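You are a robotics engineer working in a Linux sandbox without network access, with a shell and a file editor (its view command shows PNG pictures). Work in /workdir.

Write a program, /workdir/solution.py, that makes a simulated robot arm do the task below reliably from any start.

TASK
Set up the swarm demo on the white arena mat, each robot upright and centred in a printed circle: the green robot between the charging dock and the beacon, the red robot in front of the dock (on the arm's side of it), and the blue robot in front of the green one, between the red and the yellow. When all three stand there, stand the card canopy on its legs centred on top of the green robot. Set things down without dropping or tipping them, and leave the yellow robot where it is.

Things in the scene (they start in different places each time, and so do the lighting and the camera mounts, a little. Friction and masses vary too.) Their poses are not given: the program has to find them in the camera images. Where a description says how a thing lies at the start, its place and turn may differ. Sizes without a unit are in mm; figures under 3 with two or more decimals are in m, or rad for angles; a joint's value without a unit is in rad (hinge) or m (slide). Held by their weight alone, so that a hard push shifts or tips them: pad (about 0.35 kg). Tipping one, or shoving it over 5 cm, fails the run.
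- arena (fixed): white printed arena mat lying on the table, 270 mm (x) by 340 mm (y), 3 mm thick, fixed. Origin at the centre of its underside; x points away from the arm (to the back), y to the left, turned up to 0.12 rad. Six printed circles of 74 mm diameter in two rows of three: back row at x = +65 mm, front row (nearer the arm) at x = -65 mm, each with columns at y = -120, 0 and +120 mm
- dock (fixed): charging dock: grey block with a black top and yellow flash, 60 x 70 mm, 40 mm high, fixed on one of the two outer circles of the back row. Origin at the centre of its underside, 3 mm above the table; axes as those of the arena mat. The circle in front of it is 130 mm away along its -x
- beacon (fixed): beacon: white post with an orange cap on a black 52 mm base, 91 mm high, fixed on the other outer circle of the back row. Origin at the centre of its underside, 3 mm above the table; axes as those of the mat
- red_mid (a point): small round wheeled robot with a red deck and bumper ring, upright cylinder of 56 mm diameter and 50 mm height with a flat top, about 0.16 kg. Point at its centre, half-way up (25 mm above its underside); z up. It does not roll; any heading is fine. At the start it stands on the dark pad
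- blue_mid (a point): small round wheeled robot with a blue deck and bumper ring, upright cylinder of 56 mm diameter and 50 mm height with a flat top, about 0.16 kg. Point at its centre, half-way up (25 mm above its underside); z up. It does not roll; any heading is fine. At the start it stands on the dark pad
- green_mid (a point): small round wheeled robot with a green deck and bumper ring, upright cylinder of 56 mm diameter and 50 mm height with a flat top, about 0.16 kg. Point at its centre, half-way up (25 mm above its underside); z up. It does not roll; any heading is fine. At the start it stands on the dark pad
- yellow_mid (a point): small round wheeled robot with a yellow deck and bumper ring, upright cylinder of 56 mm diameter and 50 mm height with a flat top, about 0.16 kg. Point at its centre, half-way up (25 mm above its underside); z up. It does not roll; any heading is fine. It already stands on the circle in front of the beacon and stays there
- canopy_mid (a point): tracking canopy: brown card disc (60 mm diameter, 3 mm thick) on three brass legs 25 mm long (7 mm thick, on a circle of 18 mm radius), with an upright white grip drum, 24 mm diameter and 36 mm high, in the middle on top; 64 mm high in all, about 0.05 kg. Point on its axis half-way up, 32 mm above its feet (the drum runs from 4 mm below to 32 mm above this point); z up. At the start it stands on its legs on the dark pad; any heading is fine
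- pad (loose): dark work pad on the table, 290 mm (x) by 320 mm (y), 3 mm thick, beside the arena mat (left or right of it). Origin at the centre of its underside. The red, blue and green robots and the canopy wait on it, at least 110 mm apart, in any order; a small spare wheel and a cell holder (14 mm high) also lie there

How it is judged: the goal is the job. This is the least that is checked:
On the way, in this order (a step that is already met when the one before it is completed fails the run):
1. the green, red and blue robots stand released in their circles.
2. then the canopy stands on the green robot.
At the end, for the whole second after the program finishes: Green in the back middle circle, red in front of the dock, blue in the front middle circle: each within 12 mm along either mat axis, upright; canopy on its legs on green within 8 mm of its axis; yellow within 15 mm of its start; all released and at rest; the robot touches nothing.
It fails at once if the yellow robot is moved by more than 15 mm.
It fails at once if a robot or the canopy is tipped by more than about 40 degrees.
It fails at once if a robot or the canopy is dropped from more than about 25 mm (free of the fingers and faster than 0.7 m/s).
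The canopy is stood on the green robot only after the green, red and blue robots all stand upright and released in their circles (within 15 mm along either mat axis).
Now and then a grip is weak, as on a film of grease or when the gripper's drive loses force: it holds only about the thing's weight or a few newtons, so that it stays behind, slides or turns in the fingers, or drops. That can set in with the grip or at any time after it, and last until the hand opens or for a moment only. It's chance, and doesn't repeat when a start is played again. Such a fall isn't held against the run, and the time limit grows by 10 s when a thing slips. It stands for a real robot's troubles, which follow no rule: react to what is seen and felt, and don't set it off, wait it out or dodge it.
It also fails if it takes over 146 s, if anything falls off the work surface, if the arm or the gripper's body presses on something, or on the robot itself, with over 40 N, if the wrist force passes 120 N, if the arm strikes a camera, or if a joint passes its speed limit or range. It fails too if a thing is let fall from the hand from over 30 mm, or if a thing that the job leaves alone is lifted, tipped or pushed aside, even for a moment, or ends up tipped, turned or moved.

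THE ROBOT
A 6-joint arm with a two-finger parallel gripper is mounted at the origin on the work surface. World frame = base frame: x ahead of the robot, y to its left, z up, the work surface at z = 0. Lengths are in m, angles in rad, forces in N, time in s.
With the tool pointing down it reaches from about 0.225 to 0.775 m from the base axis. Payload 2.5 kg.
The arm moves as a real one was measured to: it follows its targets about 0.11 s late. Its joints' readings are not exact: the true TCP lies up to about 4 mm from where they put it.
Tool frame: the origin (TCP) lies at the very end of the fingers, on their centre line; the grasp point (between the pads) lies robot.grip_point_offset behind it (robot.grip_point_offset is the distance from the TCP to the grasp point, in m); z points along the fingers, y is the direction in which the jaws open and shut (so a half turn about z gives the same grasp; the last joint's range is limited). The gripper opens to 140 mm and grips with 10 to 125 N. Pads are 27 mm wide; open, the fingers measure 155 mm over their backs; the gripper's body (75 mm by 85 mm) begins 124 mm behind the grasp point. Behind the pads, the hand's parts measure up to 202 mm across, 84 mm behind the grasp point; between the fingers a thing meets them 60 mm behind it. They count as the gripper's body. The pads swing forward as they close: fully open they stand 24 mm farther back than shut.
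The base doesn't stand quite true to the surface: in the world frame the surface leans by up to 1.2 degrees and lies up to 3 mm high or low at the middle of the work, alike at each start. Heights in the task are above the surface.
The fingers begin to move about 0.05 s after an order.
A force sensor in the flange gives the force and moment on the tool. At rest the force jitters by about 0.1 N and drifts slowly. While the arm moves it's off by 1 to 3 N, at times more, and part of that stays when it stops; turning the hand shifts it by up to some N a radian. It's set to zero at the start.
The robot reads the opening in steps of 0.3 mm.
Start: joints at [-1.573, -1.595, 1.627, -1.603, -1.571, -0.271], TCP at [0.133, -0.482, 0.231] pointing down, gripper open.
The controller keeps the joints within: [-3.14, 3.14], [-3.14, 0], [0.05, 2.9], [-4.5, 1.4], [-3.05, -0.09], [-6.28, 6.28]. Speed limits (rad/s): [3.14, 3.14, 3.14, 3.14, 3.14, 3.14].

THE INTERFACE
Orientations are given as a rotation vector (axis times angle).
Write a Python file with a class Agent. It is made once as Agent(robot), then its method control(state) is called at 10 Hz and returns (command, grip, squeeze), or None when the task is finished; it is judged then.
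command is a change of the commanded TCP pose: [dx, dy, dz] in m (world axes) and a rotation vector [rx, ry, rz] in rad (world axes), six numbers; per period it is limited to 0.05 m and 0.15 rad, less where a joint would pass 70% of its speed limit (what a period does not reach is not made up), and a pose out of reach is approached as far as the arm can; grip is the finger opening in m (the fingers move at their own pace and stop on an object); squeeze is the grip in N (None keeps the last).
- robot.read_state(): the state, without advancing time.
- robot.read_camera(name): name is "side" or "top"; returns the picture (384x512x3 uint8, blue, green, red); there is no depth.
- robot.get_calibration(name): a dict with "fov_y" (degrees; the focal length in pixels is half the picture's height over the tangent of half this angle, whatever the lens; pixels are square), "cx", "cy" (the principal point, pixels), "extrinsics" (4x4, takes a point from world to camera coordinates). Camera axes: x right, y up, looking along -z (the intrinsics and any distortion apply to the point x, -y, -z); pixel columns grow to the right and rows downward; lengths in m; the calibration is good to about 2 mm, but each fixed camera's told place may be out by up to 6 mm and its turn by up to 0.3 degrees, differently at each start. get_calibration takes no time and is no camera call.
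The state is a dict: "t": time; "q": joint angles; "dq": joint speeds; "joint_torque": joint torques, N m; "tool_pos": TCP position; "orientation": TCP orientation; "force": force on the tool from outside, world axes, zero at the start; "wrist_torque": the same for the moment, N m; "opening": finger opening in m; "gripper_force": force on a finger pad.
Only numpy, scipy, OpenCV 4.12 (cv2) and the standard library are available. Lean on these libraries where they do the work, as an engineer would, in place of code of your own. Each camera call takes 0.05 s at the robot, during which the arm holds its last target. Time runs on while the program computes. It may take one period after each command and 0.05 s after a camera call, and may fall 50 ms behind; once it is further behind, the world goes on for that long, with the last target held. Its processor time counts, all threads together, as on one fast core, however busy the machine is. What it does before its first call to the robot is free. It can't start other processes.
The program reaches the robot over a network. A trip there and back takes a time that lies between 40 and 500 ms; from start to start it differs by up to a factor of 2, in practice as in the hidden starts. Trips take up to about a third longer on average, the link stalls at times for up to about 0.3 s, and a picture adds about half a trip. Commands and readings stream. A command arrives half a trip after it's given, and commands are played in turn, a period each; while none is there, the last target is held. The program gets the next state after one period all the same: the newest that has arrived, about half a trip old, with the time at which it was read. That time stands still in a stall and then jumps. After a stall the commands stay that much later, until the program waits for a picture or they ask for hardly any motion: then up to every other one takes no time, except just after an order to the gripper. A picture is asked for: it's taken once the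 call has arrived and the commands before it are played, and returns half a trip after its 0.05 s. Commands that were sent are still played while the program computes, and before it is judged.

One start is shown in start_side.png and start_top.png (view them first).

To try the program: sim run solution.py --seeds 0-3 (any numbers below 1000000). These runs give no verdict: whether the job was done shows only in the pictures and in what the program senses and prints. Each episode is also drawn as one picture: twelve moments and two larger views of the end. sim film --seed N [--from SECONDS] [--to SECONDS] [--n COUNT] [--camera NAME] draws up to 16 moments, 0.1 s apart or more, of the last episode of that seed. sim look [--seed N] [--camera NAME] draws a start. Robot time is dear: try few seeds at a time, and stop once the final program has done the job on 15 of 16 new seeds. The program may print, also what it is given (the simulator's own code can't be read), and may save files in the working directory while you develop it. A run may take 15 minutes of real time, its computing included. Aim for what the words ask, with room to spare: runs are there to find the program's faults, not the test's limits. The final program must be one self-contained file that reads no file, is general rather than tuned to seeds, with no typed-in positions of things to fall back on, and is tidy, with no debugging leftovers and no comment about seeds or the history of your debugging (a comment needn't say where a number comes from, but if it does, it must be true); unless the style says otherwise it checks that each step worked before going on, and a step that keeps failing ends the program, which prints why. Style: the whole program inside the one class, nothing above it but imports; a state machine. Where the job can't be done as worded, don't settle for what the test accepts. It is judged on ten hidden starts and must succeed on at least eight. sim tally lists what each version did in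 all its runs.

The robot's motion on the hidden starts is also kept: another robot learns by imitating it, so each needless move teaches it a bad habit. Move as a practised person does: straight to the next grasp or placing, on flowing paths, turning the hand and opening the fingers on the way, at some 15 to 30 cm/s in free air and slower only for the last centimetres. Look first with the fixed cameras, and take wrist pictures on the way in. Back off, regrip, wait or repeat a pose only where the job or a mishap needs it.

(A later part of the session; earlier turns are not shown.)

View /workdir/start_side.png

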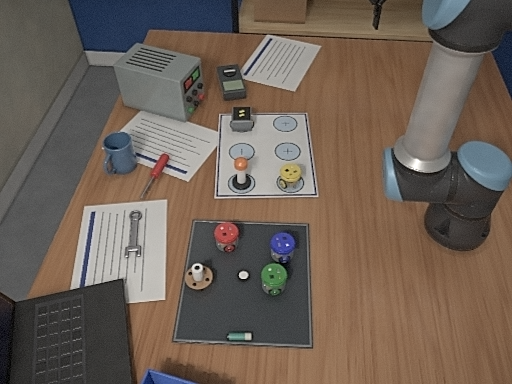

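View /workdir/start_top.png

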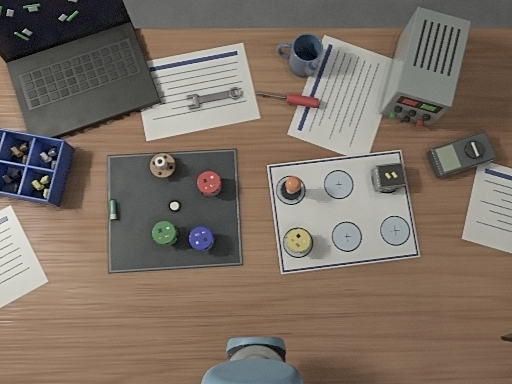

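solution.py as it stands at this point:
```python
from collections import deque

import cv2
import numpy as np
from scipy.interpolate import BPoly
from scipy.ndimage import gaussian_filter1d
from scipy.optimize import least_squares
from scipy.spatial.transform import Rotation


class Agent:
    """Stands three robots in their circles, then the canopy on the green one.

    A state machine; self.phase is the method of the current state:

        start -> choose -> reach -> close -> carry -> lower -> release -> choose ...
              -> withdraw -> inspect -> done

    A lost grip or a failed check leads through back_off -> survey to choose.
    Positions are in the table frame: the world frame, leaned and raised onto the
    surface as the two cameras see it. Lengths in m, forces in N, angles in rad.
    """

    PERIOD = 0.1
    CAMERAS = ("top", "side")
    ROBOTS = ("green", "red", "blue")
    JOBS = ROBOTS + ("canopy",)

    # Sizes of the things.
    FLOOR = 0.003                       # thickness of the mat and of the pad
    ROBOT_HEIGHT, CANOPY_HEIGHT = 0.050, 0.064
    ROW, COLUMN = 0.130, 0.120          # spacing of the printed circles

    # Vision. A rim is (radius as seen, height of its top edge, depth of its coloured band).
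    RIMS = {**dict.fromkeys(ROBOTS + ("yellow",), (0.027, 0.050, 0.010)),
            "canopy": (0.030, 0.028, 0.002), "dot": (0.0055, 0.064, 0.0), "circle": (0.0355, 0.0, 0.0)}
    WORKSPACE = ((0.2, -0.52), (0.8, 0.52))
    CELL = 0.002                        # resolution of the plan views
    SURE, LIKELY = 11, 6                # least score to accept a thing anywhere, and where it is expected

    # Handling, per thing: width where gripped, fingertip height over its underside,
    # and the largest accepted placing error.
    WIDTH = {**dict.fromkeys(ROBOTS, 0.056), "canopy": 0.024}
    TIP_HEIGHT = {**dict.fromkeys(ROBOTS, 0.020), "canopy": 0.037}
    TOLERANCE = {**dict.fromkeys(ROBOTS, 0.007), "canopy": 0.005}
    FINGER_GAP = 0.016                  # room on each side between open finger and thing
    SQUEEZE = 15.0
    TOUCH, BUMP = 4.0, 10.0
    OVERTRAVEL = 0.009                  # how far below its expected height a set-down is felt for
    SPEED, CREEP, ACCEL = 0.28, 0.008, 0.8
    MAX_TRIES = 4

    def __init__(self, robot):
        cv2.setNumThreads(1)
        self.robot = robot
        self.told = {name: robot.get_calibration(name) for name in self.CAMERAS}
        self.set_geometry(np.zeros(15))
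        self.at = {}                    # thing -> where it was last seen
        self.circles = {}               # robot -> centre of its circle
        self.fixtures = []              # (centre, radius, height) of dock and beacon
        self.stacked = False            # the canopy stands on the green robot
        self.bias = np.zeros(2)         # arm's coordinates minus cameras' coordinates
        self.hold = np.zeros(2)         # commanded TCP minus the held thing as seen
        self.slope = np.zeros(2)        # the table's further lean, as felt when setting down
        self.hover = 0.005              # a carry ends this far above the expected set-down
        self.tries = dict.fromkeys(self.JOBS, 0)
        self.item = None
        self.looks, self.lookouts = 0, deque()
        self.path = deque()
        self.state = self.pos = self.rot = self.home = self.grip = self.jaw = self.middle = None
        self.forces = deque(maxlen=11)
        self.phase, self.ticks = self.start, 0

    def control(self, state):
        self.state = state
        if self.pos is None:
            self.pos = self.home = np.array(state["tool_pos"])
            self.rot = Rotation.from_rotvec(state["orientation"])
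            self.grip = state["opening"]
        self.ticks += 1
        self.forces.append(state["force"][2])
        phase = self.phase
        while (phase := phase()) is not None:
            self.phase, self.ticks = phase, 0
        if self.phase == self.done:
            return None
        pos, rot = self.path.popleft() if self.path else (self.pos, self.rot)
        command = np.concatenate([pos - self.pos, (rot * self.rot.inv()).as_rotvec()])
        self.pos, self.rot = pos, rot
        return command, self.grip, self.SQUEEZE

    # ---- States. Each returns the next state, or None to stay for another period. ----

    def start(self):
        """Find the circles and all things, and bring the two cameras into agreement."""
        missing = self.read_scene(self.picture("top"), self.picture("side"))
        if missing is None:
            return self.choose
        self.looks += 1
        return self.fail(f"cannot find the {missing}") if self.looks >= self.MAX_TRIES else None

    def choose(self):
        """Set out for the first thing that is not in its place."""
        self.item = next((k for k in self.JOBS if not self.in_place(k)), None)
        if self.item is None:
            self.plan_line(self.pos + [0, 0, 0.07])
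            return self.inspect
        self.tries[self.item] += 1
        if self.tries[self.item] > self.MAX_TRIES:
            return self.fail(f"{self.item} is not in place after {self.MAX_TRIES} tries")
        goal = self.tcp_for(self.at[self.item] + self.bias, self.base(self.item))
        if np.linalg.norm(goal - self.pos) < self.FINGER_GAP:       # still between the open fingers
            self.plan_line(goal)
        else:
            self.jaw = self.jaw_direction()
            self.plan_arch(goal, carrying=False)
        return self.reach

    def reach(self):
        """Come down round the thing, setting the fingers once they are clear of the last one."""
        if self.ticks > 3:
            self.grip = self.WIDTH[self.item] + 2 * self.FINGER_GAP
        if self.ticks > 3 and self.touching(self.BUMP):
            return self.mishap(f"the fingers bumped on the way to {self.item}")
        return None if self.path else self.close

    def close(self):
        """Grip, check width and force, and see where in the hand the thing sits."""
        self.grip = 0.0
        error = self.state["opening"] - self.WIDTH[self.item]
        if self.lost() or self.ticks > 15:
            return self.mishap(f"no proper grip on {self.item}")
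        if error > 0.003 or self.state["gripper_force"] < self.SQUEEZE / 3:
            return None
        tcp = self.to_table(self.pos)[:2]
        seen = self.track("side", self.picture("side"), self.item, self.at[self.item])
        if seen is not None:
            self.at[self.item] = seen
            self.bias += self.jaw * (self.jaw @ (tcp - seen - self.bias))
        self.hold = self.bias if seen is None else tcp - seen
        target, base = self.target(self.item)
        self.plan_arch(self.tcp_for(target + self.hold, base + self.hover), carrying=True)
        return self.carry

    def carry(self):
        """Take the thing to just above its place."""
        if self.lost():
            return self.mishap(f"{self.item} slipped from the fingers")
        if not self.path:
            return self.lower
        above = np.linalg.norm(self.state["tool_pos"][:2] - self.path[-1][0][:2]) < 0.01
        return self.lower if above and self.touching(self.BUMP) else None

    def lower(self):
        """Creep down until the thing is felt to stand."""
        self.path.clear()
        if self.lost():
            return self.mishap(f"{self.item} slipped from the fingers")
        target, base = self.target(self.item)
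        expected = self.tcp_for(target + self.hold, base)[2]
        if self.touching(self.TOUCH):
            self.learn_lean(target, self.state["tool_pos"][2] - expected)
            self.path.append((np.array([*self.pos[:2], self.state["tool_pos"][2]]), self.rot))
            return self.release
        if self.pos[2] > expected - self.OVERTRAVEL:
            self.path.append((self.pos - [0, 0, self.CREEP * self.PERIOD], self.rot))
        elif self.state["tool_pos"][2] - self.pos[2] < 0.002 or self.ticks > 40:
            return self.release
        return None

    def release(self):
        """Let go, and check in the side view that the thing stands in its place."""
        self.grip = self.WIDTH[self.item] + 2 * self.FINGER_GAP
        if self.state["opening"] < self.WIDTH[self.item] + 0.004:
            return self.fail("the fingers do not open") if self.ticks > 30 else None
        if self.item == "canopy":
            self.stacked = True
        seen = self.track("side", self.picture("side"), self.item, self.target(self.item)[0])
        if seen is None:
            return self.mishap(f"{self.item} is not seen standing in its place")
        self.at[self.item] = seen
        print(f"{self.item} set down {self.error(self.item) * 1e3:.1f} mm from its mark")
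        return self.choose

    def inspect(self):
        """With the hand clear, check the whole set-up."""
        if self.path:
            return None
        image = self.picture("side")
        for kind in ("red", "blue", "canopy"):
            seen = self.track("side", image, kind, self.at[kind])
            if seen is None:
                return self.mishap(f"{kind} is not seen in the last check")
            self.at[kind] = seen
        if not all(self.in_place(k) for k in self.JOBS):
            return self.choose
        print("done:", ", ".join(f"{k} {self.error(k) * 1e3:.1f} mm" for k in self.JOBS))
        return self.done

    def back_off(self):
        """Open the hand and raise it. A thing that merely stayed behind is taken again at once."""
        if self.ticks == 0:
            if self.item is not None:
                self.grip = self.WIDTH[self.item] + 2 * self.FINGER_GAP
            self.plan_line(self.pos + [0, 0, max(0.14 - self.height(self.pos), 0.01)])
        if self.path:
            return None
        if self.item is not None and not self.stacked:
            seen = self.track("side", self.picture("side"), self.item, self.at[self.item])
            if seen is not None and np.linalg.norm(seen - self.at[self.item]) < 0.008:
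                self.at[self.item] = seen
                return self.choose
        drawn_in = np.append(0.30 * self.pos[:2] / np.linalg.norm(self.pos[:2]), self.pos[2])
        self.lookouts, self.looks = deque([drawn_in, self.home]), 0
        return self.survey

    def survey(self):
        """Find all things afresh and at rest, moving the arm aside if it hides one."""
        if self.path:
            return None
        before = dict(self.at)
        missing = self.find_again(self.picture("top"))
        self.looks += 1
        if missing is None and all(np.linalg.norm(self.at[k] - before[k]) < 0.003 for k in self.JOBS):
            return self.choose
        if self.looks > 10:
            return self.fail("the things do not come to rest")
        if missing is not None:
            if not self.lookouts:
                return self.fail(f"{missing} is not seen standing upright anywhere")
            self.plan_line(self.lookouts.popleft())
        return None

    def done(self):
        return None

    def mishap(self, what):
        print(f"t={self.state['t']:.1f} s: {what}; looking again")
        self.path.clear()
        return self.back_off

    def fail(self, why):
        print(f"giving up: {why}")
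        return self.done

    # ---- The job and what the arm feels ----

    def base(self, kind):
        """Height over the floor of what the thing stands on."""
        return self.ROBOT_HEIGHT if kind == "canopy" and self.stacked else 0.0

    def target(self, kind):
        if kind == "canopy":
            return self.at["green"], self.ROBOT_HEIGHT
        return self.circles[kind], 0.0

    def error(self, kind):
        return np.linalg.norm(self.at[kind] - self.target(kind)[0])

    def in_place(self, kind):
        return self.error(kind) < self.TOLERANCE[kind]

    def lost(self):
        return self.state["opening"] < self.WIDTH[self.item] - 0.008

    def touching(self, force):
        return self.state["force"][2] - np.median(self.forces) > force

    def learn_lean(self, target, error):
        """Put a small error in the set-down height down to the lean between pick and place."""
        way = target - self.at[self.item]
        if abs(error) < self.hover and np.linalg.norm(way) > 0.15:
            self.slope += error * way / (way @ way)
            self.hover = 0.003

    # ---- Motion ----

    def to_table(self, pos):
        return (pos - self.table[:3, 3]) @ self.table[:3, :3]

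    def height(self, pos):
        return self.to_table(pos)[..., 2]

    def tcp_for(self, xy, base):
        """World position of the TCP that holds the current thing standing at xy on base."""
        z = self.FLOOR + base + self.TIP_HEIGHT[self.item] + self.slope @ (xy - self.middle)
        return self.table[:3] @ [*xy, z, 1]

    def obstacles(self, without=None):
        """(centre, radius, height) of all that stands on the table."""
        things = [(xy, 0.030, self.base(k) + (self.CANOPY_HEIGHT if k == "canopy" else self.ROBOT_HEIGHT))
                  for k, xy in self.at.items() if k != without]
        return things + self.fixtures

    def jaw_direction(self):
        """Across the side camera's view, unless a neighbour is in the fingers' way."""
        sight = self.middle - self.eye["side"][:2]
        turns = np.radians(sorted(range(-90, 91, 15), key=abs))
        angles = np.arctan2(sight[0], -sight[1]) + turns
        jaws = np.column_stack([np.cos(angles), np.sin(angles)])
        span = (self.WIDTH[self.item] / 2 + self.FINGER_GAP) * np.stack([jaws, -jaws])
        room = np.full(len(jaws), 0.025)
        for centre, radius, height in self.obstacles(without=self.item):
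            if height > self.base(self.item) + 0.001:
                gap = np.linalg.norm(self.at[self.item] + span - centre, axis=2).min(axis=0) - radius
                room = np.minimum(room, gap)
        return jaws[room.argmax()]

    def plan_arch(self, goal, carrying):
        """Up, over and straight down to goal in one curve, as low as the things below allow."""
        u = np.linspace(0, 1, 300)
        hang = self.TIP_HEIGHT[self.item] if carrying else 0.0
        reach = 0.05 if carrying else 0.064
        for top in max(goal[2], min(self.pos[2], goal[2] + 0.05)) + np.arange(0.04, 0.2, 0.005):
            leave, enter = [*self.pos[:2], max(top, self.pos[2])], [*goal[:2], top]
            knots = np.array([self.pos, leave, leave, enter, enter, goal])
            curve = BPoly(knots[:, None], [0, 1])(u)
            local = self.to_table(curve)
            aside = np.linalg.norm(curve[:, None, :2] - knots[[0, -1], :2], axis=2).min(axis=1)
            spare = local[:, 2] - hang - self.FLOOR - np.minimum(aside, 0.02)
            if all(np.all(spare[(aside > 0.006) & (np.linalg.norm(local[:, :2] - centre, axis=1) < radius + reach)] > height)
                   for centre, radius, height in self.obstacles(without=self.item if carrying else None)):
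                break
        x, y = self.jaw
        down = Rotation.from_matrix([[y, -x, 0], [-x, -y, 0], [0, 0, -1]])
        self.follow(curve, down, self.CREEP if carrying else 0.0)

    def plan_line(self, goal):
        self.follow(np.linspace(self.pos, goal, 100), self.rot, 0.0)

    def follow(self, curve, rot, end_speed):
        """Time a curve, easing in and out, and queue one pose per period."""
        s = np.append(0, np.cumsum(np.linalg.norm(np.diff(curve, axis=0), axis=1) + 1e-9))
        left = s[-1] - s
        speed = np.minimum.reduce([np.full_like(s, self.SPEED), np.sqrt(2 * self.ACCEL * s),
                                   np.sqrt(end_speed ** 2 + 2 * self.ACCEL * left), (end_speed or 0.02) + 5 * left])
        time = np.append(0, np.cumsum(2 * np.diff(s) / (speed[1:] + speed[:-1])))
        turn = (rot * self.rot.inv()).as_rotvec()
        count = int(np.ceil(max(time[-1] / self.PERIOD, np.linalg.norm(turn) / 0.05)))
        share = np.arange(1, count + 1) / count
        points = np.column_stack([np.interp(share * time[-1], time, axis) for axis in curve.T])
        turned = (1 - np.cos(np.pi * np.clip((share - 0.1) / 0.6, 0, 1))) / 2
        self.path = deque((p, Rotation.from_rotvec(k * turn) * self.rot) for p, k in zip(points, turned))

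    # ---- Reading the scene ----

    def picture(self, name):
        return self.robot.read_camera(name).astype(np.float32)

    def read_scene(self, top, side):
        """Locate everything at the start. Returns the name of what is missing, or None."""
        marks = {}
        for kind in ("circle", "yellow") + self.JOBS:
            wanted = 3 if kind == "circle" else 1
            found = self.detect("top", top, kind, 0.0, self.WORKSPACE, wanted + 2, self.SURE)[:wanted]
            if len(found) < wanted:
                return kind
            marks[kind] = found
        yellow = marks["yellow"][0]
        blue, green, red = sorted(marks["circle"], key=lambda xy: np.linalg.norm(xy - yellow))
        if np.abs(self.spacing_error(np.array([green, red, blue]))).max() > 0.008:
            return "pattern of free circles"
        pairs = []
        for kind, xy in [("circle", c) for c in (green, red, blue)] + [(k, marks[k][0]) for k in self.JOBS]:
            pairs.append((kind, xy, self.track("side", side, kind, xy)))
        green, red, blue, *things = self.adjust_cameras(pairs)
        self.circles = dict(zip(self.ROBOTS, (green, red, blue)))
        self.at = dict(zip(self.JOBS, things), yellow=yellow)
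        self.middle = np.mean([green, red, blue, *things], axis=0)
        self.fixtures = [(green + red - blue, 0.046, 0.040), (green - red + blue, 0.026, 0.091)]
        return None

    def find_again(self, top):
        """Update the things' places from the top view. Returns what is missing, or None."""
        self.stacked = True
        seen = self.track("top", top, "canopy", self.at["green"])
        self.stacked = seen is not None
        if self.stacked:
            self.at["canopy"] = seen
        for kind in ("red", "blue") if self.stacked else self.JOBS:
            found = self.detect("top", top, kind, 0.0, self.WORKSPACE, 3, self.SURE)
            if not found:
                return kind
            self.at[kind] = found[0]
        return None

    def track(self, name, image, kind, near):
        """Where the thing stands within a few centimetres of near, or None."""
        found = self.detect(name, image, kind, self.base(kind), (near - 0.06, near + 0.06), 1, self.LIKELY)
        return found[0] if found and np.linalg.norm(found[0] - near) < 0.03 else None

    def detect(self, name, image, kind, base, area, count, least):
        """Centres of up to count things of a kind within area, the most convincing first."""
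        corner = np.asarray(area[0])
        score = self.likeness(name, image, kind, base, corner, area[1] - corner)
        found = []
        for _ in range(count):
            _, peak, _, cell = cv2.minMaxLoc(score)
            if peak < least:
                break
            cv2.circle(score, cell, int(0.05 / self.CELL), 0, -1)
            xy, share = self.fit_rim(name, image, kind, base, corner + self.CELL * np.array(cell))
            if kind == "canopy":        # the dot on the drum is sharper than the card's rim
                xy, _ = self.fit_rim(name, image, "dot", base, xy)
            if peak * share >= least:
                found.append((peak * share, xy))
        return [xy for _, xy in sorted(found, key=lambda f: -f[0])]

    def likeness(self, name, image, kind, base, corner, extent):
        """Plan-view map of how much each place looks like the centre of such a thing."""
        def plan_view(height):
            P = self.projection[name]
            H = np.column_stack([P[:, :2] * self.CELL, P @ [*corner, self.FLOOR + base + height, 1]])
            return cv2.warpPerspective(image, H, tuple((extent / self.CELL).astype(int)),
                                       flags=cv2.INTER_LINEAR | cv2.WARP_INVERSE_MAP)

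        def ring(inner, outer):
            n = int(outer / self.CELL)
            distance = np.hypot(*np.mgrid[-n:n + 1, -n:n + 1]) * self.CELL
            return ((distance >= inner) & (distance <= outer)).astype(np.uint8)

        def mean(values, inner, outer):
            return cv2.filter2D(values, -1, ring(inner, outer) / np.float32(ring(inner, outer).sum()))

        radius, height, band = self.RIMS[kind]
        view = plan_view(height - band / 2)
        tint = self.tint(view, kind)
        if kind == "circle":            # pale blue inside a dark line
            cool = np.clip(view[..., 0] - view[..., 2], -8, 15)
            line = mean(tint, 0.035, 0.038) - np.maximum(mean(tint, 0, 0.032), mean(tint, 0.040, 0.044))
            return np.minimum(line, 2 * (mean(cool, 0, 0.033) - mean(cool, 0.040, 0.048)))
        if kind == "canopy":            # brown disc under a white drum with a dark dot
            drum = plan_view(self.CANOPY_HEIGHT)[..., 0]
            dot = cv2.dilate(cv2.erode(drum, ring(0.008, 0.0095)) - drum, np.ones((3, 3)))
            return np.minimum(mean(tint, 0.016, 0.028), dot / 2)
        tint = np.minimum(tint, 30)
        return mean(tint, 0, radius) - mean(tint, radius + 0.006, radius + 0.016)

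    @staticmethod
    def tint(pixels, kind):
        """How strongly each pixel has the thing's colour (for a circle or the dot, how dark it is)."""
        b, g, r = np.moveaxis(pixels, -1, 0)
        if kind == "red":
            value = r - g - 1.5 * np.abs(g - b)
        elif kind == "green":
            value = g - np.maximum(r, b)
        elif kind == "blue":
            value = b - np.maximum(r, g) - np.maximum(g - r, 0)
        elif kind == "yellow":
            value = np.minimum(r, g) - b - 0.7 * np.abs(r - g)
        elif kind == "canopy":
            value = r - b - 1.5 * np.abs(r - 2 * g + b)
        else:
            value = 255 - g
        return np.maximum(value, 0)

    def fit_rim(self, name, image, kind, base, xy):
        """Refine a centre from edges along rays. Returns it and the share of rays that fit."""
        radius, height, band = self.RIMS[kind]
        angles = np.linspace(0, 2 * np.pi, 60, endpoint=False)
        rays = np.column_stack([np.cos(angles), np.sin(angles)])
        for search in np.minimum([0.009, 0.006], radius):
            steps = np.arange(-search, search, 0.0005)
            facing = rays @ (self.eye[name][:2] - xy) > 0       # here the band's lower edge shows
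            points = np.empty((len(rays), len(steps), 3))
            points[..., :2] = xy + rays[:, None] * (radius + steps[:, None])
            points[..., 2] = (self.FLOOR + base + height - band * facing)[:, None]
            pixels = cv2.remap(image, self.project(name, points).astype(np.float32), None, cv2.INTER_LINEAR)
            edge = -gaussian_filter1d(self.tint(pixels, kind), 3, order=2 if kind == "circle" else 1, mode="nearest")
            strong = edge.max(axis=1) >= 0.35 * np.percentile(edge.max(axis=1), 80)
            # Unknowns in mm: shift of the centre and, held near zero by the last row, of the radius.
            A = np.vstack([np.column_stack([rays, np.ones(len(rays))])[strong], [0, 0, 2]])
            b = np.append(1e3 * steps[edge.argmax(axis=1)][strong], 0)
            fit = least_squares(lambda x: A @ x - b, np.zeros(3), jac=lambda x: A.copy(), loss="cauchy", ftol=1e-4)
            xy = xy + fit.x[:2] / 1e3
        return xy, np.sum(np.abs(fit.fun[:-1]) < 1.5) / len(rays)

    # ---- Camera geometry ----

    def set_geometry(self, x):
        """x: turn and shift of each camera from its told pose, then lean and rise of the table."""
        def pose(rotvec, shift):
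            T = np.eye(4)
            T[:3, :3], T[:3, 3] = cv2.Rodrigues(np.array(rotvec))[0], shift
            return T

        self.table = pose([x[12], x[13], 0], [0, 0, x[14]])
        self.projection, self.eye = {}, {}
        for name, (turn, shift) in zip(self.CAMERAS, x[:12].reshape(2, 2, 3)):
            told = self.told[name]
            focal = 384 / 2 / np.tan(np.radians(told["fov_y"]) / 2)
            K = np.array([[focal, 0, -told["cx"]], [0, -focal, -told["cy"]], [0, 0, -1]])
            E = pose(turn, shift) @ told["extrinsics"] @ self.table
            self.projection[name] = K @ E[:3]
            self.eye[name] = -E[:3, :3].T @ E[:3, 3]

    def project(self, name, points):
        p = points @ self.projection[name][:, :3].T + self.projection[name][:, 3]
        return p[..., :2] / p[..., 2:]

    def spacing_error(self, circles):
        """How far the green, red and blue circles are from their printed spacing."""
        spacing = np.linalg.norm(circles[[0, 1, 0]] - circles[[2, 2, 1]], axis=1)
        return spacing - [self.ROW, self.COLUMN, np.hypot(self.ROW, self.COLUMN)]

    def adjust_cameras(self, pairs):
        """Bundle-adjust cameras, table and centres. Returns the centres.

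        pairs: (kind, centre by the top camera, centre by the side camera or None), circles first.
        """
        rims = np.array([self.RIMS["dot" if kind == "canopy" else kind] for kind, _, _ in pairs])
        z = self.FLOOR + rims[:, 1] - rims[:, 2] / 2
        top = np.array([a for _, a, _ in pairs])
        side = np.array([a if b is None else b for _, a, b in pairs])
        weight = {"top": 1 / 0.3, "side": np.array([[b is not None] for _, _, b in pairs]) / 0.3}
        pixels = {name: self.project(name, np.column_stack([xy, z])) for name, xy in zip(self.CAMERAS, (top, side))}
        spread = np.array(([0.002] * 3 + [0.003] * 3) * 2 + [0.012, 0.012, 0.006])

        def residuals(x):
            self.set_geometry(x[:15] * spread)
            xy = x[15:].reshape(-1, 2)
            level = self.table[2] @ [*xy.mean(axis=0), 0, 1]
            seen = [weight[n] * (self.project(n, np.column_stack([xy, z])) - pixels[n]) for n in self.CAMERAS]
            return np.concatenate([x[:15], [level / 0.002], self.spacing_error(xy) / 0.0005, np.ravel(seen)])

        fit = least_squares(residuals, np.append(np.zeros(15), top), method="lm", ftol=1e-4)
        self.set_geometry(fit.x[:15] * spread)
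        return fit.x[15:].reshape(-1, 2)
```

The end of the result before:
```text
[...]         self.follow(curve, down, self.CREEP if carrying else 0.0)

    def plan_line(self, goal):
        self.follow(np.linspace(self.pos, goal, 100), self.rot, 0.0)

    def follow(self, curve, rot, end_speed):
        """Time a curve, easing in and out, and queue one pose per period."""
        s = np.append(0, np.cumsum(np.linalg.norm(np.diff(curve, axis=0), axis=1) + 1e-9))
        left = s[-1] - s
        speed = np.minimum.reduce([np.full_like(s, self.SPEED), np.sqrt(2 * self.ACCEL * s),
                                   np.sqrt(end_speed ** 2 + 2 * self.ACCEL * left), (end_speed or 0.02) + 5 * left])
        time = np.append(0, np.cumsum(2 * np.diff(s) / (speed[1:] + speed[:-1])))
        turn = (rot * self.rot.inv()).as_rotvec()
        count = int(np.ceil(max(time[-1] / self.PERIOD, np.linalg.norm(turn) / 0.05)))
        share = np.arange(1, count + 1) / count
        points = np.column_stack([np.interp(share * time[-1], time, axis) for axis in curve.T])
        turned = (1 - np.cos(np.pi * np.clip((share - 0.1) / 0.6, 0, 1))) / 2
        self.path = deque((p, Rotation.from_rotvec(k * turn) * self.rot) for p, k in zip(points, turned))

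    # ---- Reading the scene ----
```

```bash
cd /workdir; python3 - <<'E'
s=open('solution.py').read()
def rep(a,b):
    global s
    assert s.count(a)==1,a
    s=s.replace(a,b)
rep("              -> withdraw -> inspect -> done","              -> inspect -> done")
rep('''    A lost grip or a failed check leads through back_off -> survey to choose.
''','''    A lost grip or a failed check leads through back_off and survey back to choose.
''')
rep('''        for top in max(goal[2]''','''        obstacles = self.obstacles(without=self.item if carrying else None)
        for top in max(goal[2]''')
i=s.index("            aside = np.linalg.norm(curve"); j=s.index("                break\n",i)
s=s[:i]+'''            # The margin over things shrinks to nothing on the vertical stretches at both ends.
            aside = np.linalg.norm(curve[:, None, :2] - knots[[0, -1], :2], axis=2).min(axis=1)
            clears = np.where(aside > 0.006, local[:, 2] - hang - self.FLOOR - np.minimum(aside, 0.02), np.inf)
            if all(np.all(clears[np.linalg.norm(local[:, :2] - centre, axis=1) < radius + reach] > height)
                   for centre, radius, height in obstacles):
'''+s[j:]
rep('''"""Set out for the first thing that is not in its place."""''','''"""Set out for the first thing that is not in its place, or withdraw when there is none."""''')
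open('solution.py','w').write(s)
E
sim run solution.py --seeds 100-107 | grep -v 'set down\|printed'
```

```text
seed 100: ran (30.96 s, 0.17 s of it while the program computed)
  peaks (forces smoothed over 0.04 s; joint_speed as a share of its limit): {'wrist_N': 32.22, 'joint_speed': 0.25}
    done: green 1.1 mm, red 2.9 mm, blue 1.2 mm, canopy 1.1 mm
seed 101: ran (31.77 s, 0.17 s of it while the program computed)
  peaks (forces smoothed over 0.04 s; joint_speed as a share of its limit): {'wrist_N': 41.35, 'joint_speed': 0.32}
    done: green 1.0 mm, red 2.3 mm, blue 1.4 mm, canopy 1.7 mm
seed 102: ran (28.93 s, 0.08 s of it while the program computed)
  peaks (forces smoothed over 0.04 s; joint_speed as a share of its limit): {'wrist_N': 36.62, 'joint_speed': 0.51}
    done: green 3.5 mm, red 1.4 mm, blue 1.3 mm, canopy 2.4 mm
seed 103: ran (29.78 s, 0.1 s of it while the program computed)
  peaks (forces smoothed over 0.04 s; joint_speed as a share of its limit): {'wrist_N': 40.2, 'joint_speed': 0.24}
    done: green 2.4 mm, red 2.2 mm, blue 3.8 mm, canopy 1.4 mm
seed 104: ran (31.11 s, 0.12 s of it while the program computed)
  peaks (forces smoothed over 0.04 s; joint_speed as a share of its limit): {'wrist_N': 27.65, 'joint_speed': 0.26}
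    done: green 1.0 mm, red 0.7 mm, blue 1.4 mm, canopy 0.4 mm
seed 105: ran (30.56 s, 0.19 s of it while the program computed)
  peaks (forces smoothed over 0.04 s; joint_speed as a share of its limit): {'wrist_N': 44.88, 'joint_speed': 0.23}
    done: green 0.4 mm, red 1.7 mm, blue 2.0 mm, canopy 0.2 mm
seed 106: ran (35.15 s, 0.17 s of it while the program computed)
  peaks (forces smoothed over 0.04 s; joint_speed as a share of its limit): {'wrist_N': 38.03, 'joint_speed': 0.34}
    t=13.5 s: red slipped from the fingers; looking again
    done: green 2.2 mm, red 0.7 mm, blue 1.2 mm, canopy 2.1 mm
seed 107: ran (30.26 s, 0.24 s of it while the program computed)
  peaks (forces smoothed over 0.04 s; joint_speed as a share of its limit): {'wrist_N': 25.36, 'joint_speed': 0.23}
    done: green 2.2 mm, red 0.9 mm, blue 0.9 mm, canopy 0.6 mm
seed 100 drawn, picture: /workdir/pics/film_32_100.png
seed 101 drawn, picture: /workdir/pics/film_32_101.png
seed 102 drawn, picture: /workdir/pics/film_32_102.png
seed 103 drawn, picture: /workdir/pics/film_32_103.png
seed 104 drawn, picture: /workdir/pics/film_32_104.png
seed 105 drawn, picture: /workdir/pics/film_32_105.png
seed 106 drawn, picture: /workdir/pics/film_32_106.png
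seed 107 drawn, picture: /workdir/pics/film_32_107.png
8 run
```

```bash
cd /workdir; sim film --seed 106 --from 12.4 --to 17 --n 12 --camera side; sim run solution.py --seeds 108-115 | grep -v 'printed\|drawn'; sim tally; python3 -c "
import cv2,glob,numpy as np
fs=sorted(glob.glob('pics/film_*_1[01]?.png'),key=lambda f:f[-7:]);print(fs)
ims=[cv2.resize(cv2.imread(f)[675+100:,600+100:600+450],None,fx=1.2,fy=1.2) for f in fs if cv2.imread(f).shape[:2]==(1125,1200)]
cv2.imwrite('z1.png',np.vstack([np.hstack(ims[i:i+4]) for i in range(0,16,4)]))"
```

View /workdir/z1.png

```text
picture: /workdir/pics/part_0_106.png
seed 108: ran (30.65 s, 0.12 s of it while the program computed)
  peaks (forces smoothed over 0.04 s; joint_speed as a share of its limit): {'wrist_N': 24.93, 'joint_speed': 0.22}
    green set down 0.6 mm from its mark
    red set down 2.5 mm from its mark
    blue set down 0.9 mm from its mark
    canopy set down 0.5 mm from its mark
    done: green 0.6 mm, red 2.5 mm, blue 0.9 mm, canopy 0.5 mm
seed 109: ran (33.05 s, 0.17 s of it while the program computed)
  peaks (forces smoothed over 0.04 s; joint_speed as a share of its limit): {'wrist_N': 39.45, 'joint_speed': 0.35}
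    green set down 0.2 mm from its mark
    red set down 1.8 mm from its mark
    t=18.6 s: blue slipped from the fingers; looking again
    blue set down 2.0 mm from its mark
    canopy set down 0.1 mm from its mark
    done: green 0.2 mm, red 1.6 mm, blue 2.2 mm, canopy 0.2 mm
seed 110: ran (27.91 s, 0.17 s of it while the program computed)
  peaks (forces smoothed over 0.04 s; joint_speed as a share of its limit): {'wrist_N': 39.76, 'joint_speed': 0.26}
    green set down 1.9 mm from its mark
    red set down 0.8 mm from its mark
    blue set down 1.0 mm from its mark
    canopy set down 0.8 mm from its mark
    done: green 1.9 mm, red 0.9 mm, blue 1.0 mm, canopy 0.9 mm
seed 111: ran (34.71 s, 0.13 s of it while the program computed)
  peaks (forces smoothed over 0.04 s; joint_speed as a share of its limit): {'wrist_N': 34.51, 'joint_speed': 0.23}
    t=4.2 s: green slipped from the fingers; looking again
    t=7.3 s: green slipped from the fingers; looking again
    green set down 1.1 mm from its mark
    red set down 1.4 mm from its mark
    blue set down 1.6 mm from its mark
    canopy set down 1.5 mm from its mark
    done: green 1.1 mm, red 1.4 mm, blue 1.7 mm, canopy 1.6 mm
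seed 112: ran (36.38 s, 0.12 s of it while the program computed)
  peaks (forces smoothed over 0.04 s; joint_speed as a share of its limit): {'wrist_N': 24.03, 'joint_speed': 0.21}
    green set down 1.1 mm from its mark
    red set down 0.8 mm from its mark
    t=18.4 s: blue slipped from the fingers; looking again
    t=21.1 s: blue slipped from the fingers; looking again
    blue set down 1.0 mm from its mark
    canopy set down 1.0 mm from its mark
    done: green 1.1 mm, red 0.7 mm, blue 1.0 mm, canopy 1.0 mm
seed 113: ran (28.27 s, 0.12 s of it while the program computed)
  peaks (forces smoothed over 0.04 s; joint_speed as a share of its limit): {'wrist_N': 32.68, 'joint_speed': 0.22}
    green set down 2.0 mm from its mark
    red set down 1.6 mm from its mark
    blue set down 1.3 mm from its mark
    canopy set down 1.2 mm from its mark
    done: green 2.0 mm, red 1.3 mm, blue 1.2 mm, canopy 1.1 mm
seed 114: ran (34.15 s, 0.08 s of it while the program computed)
  peaks (forces smoothed over 0.04 s; joint_speed as a share of its limit): {'wrist_N': 31.89, 'joint_speed': 0.29}
    t=4.4 s: green slipped from the fingers; looking again
    green set down 0.2 mm from its mark
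    red set down 1.6 mm from its mark
    blue set down 0.3 mm from its mark
    canopy set down 0.6 mm from its mark
    done: green 0.2 mm, red 1.8 mm, blue 0.2 mm, canopy 0.6 mm
seed 115: ran (31.75 s, 0.09 s of it while the program computed)
  peaks (forces smoothed over 0.04 s; joint_speed as a share of its limit): {'wrist_N': 19.51, 'joint_speed': 0.27}
    green set down 1.4 mm from its mark
    red set down 2.7 mm from its mark
    blue set down 1.7 mm from its mark
    canopy set down 1.4 mm from its mark
    done: green 1.4 mm, red 2.1 mm, blue 2.2 mm, canopy 1.4 mm
8 run
version 1, grab.py: 2 runs, on seeds 0-1; peak wrist force 0 N, highest fall 0 mm, largest shift of a thing to be left alone 0 mm
version 2, grab.py: 10 runs, on seeds 2-11; peak wrist force 0 N, highest fall 0 mm, largest shift of a thing to be left alone 0 mm
version 3, dev.py: 2 runs, on seeds 0-1; peak wrist force 49 N, highest fall 0 mm, largest shift of a thing to be left alone 0 mm
version 4, dev.py: 8 runs, on seeds 2-9; peak wrist force 43 N, highest fall 0 mm, largest shift of a thing to be left alone 0 mm
version 5, f1.py: 1 runs, on seeds 20; peak wrist force 33 N, highest fall 0 mm, largest shift of a thing to be left alone 0 mm
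version 6, f2.py: 1 runs, on seeds 21; peak wrist force 30 N, highest fall 7 mm, largest shift of a thing to be left alone 0 mm
version 7, solution.py as it stands: 16 runs, on seeds 100-115; peak wrist force 45 N, highest fall 0 mm, largest shift of a thing to be left alone 0 mm
['pics/film_32_100.png', 'pics/film_32_101.png', 'pics/film_32_102.png', 'pics/film_32_103.png', 'pics/film_32_104.png', 'pics/film_32_105.png', 'pics/film_32_106.png', 'pics/film_32_107.png', 'pics/film_40_108.png', 'pics/film_40_109.png', 'pics/film_40_110.png', 'pics/film_40_111.png', 'pics/film_40_112.png', 'pics/film_40_113.png', 'pics/film_40_114.png', 'pics/film_40_115.png']
```

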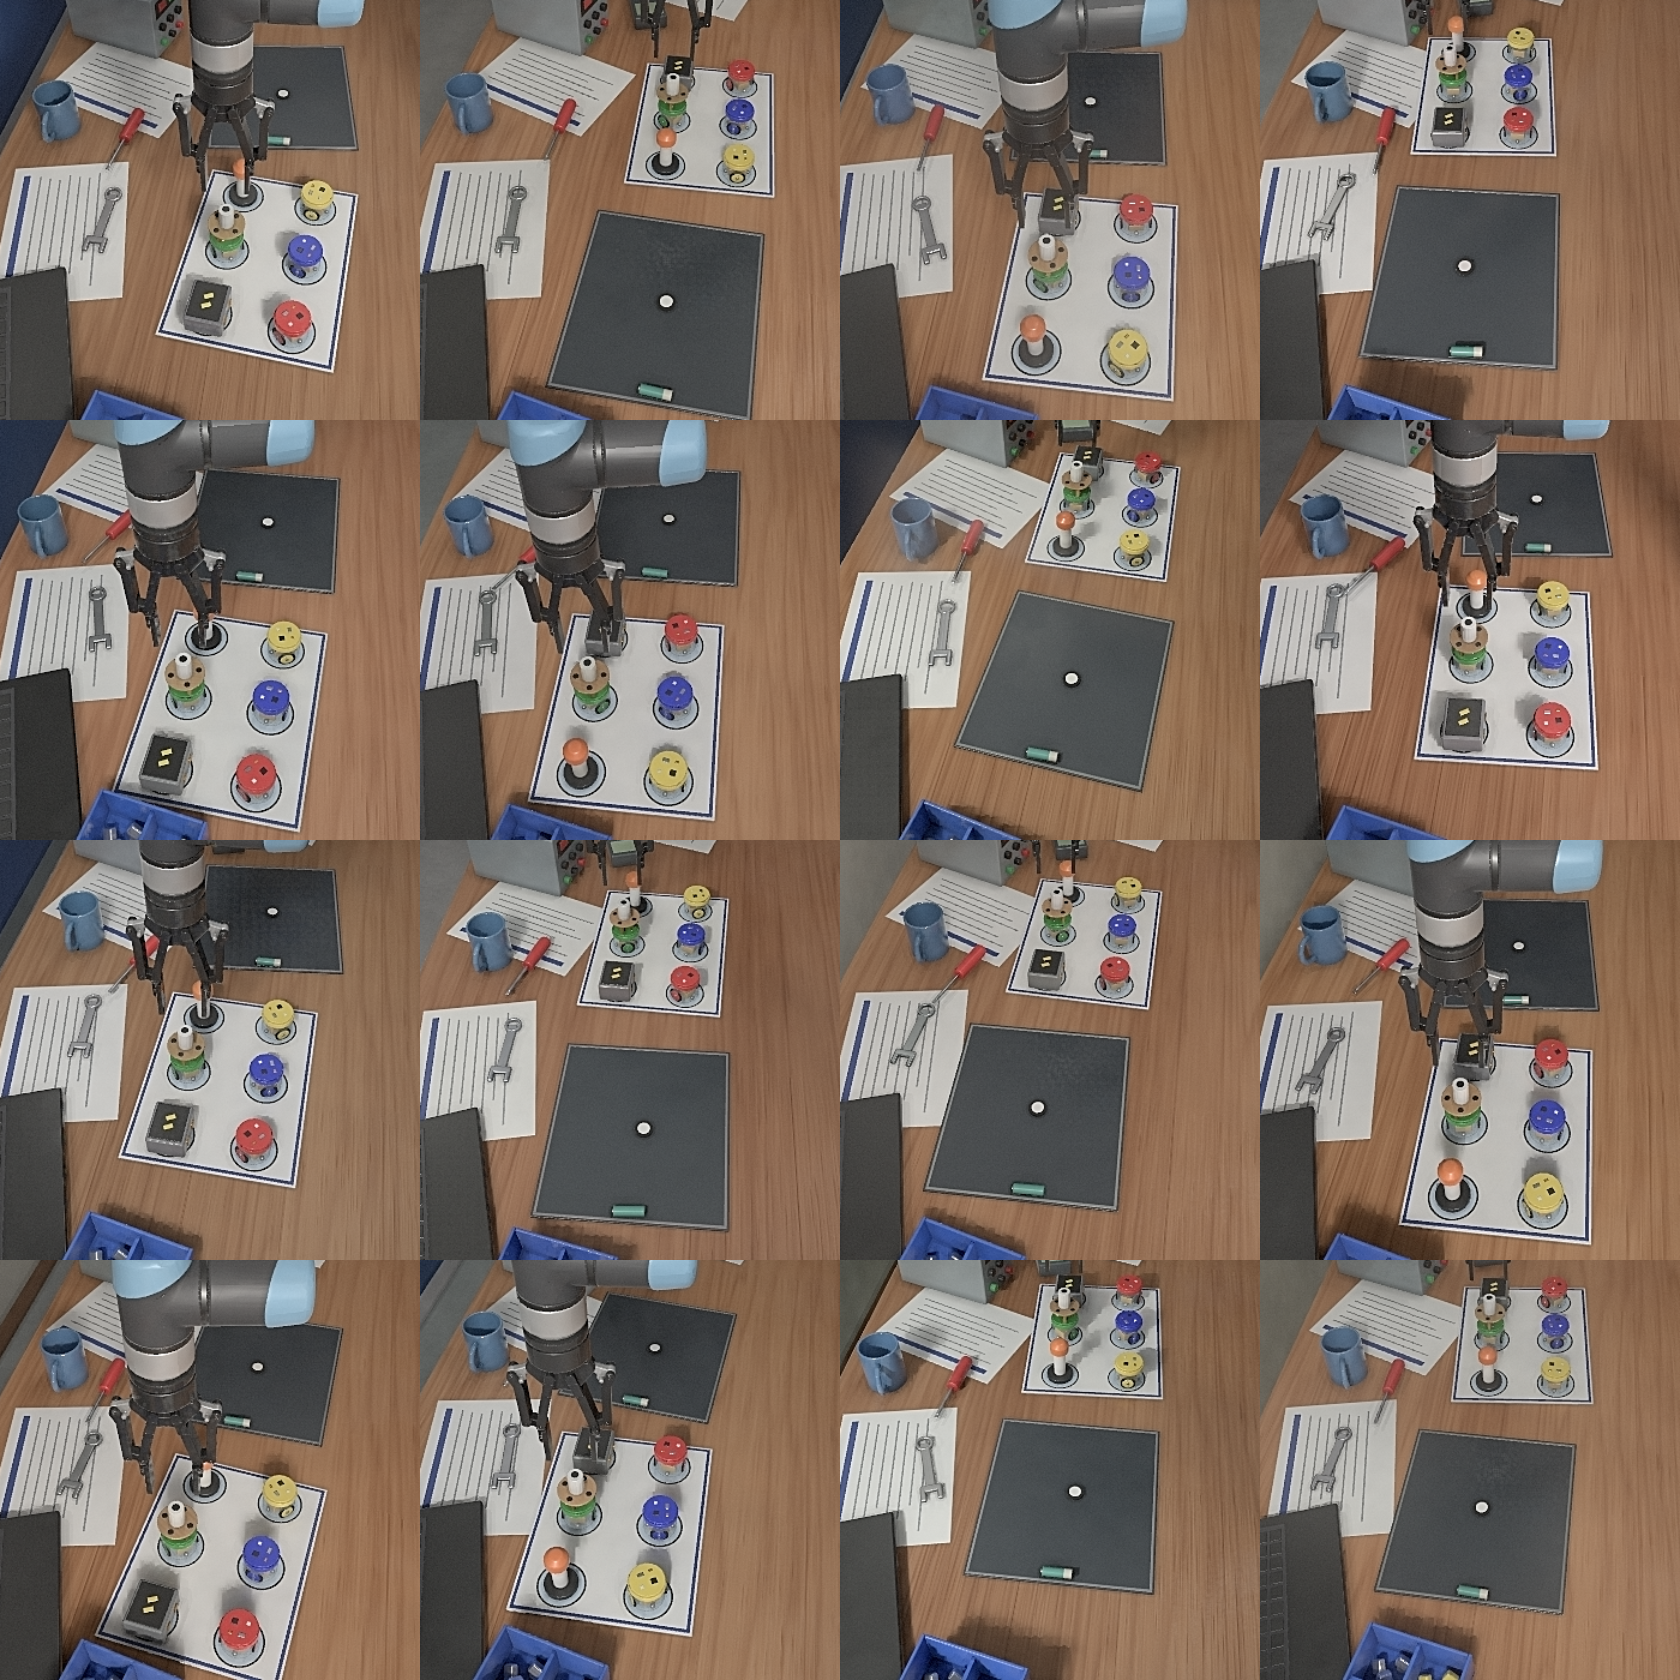

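```bash
cd /workdir; sim film --seed 111 --from 3.2 --to 4.3 --n 12 --camera side; sim film --seed 112 --from 20.0 --to 21.1 --n 12 --camera side; ls pics/part*
```

View /workdir/pics/part_0_106.png

```text
picture: /workdir/pics/part_1_111.png
picture: /workdir/pics/part_2_112.png
pics/part_0_106.png
pics/part_1_111.png
pics/part_2_112.png
```

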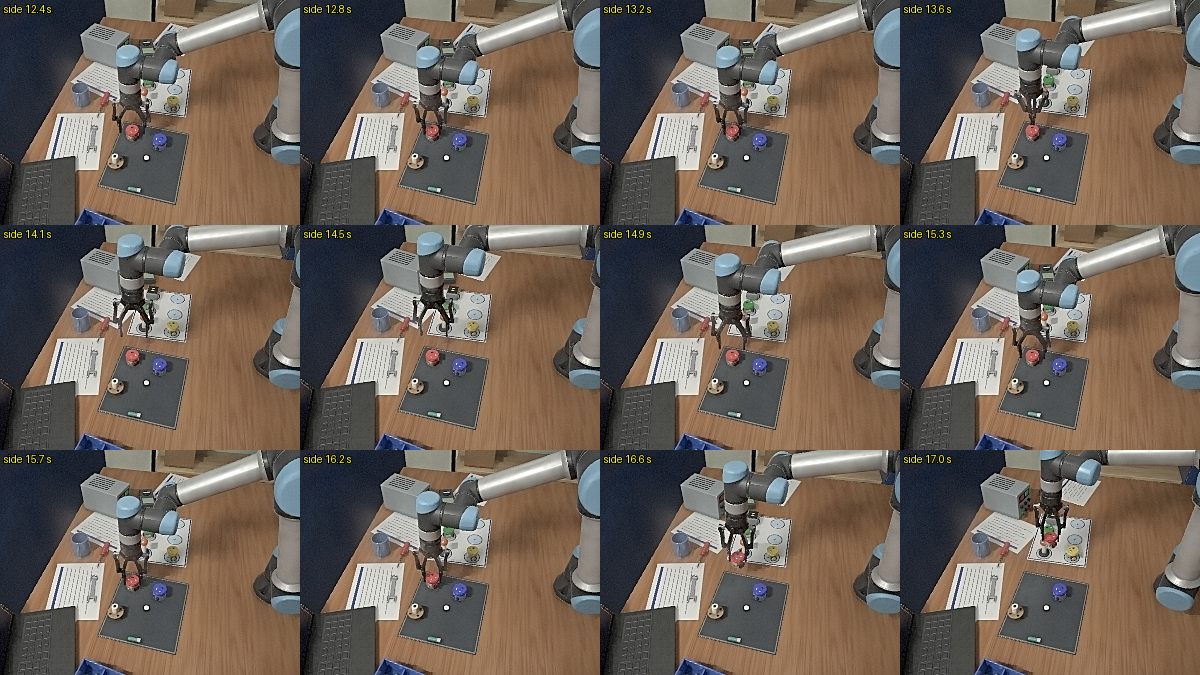

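View /workdir/pics/part_1_111.png

View /workdir/pics/part_2_112.png

```bash
cd /workdir; rm -rf dev.py f1.py f2.py fault.py devtail.py grab.py mont.py z.py t1.py t2.py vis.py pl.py pv.py pc.py sm.py z1.png z2.png m_*.png data logs old __pycache__; ls; grep -n -i 'seed\|debug\|open(' solution.py; sim tally | tail -1
```

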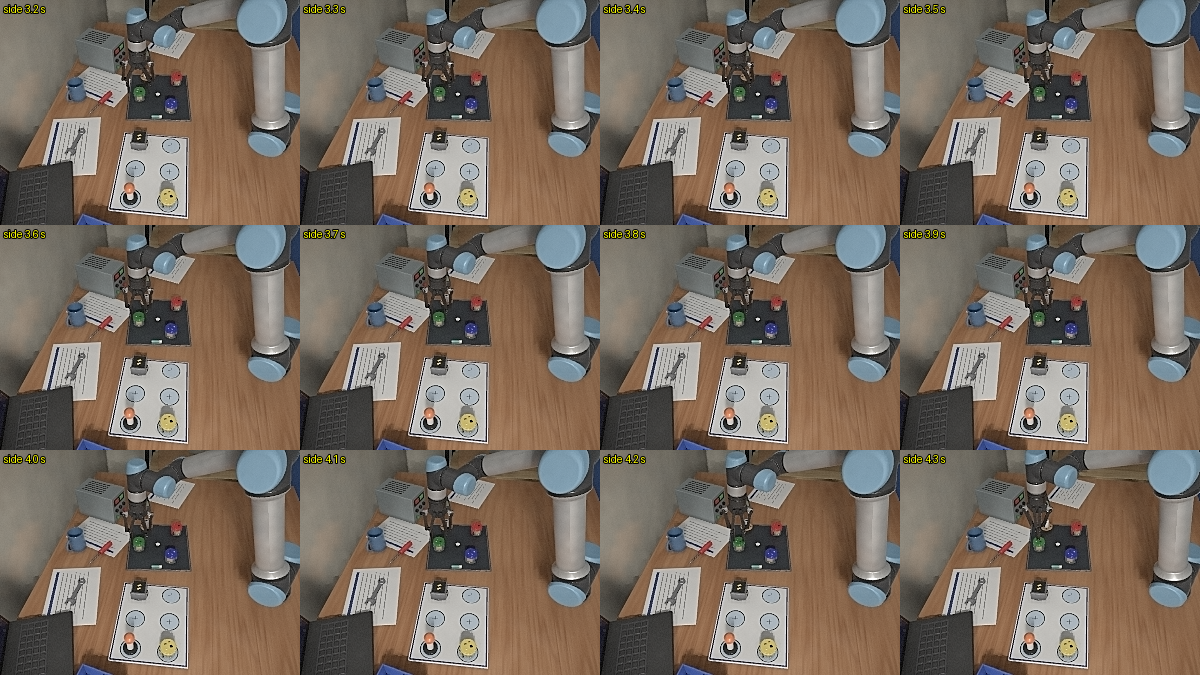

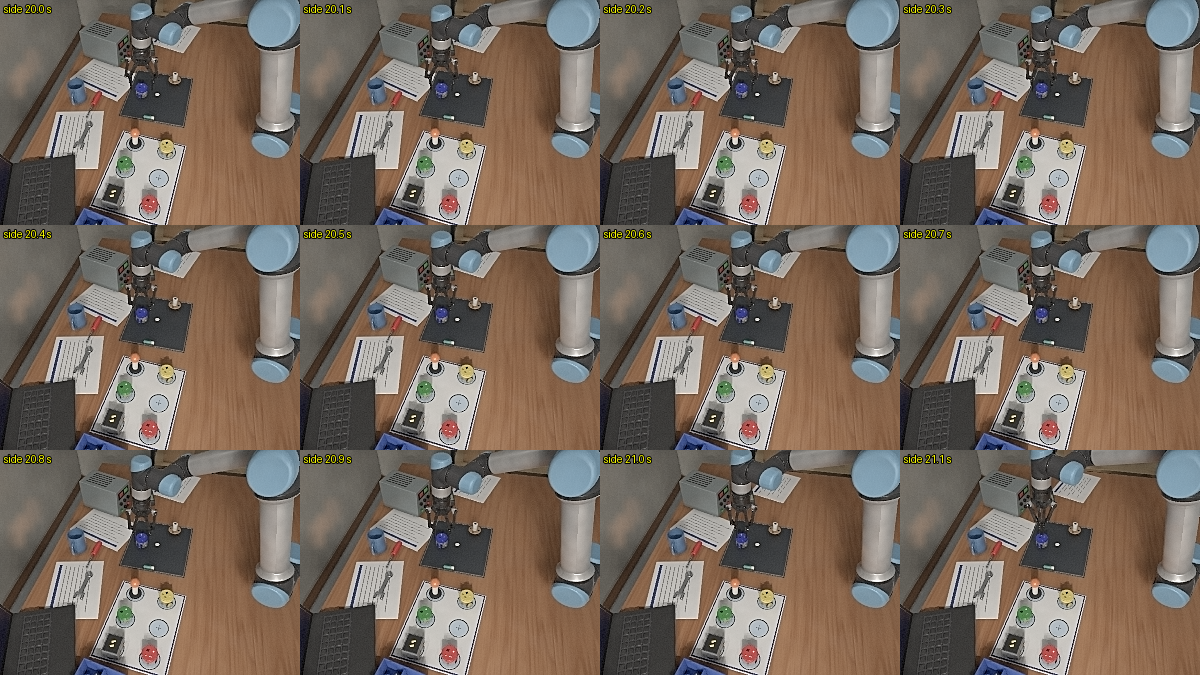

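```text
pics
solution.py
start_side.png
start_top.png
version 7, solution.py as it stands: 16 runs, on seeds 100-115; peak wrist force 45 N, highest fall 0 mm, largest shift of a thing to be left alone 0 mm
```

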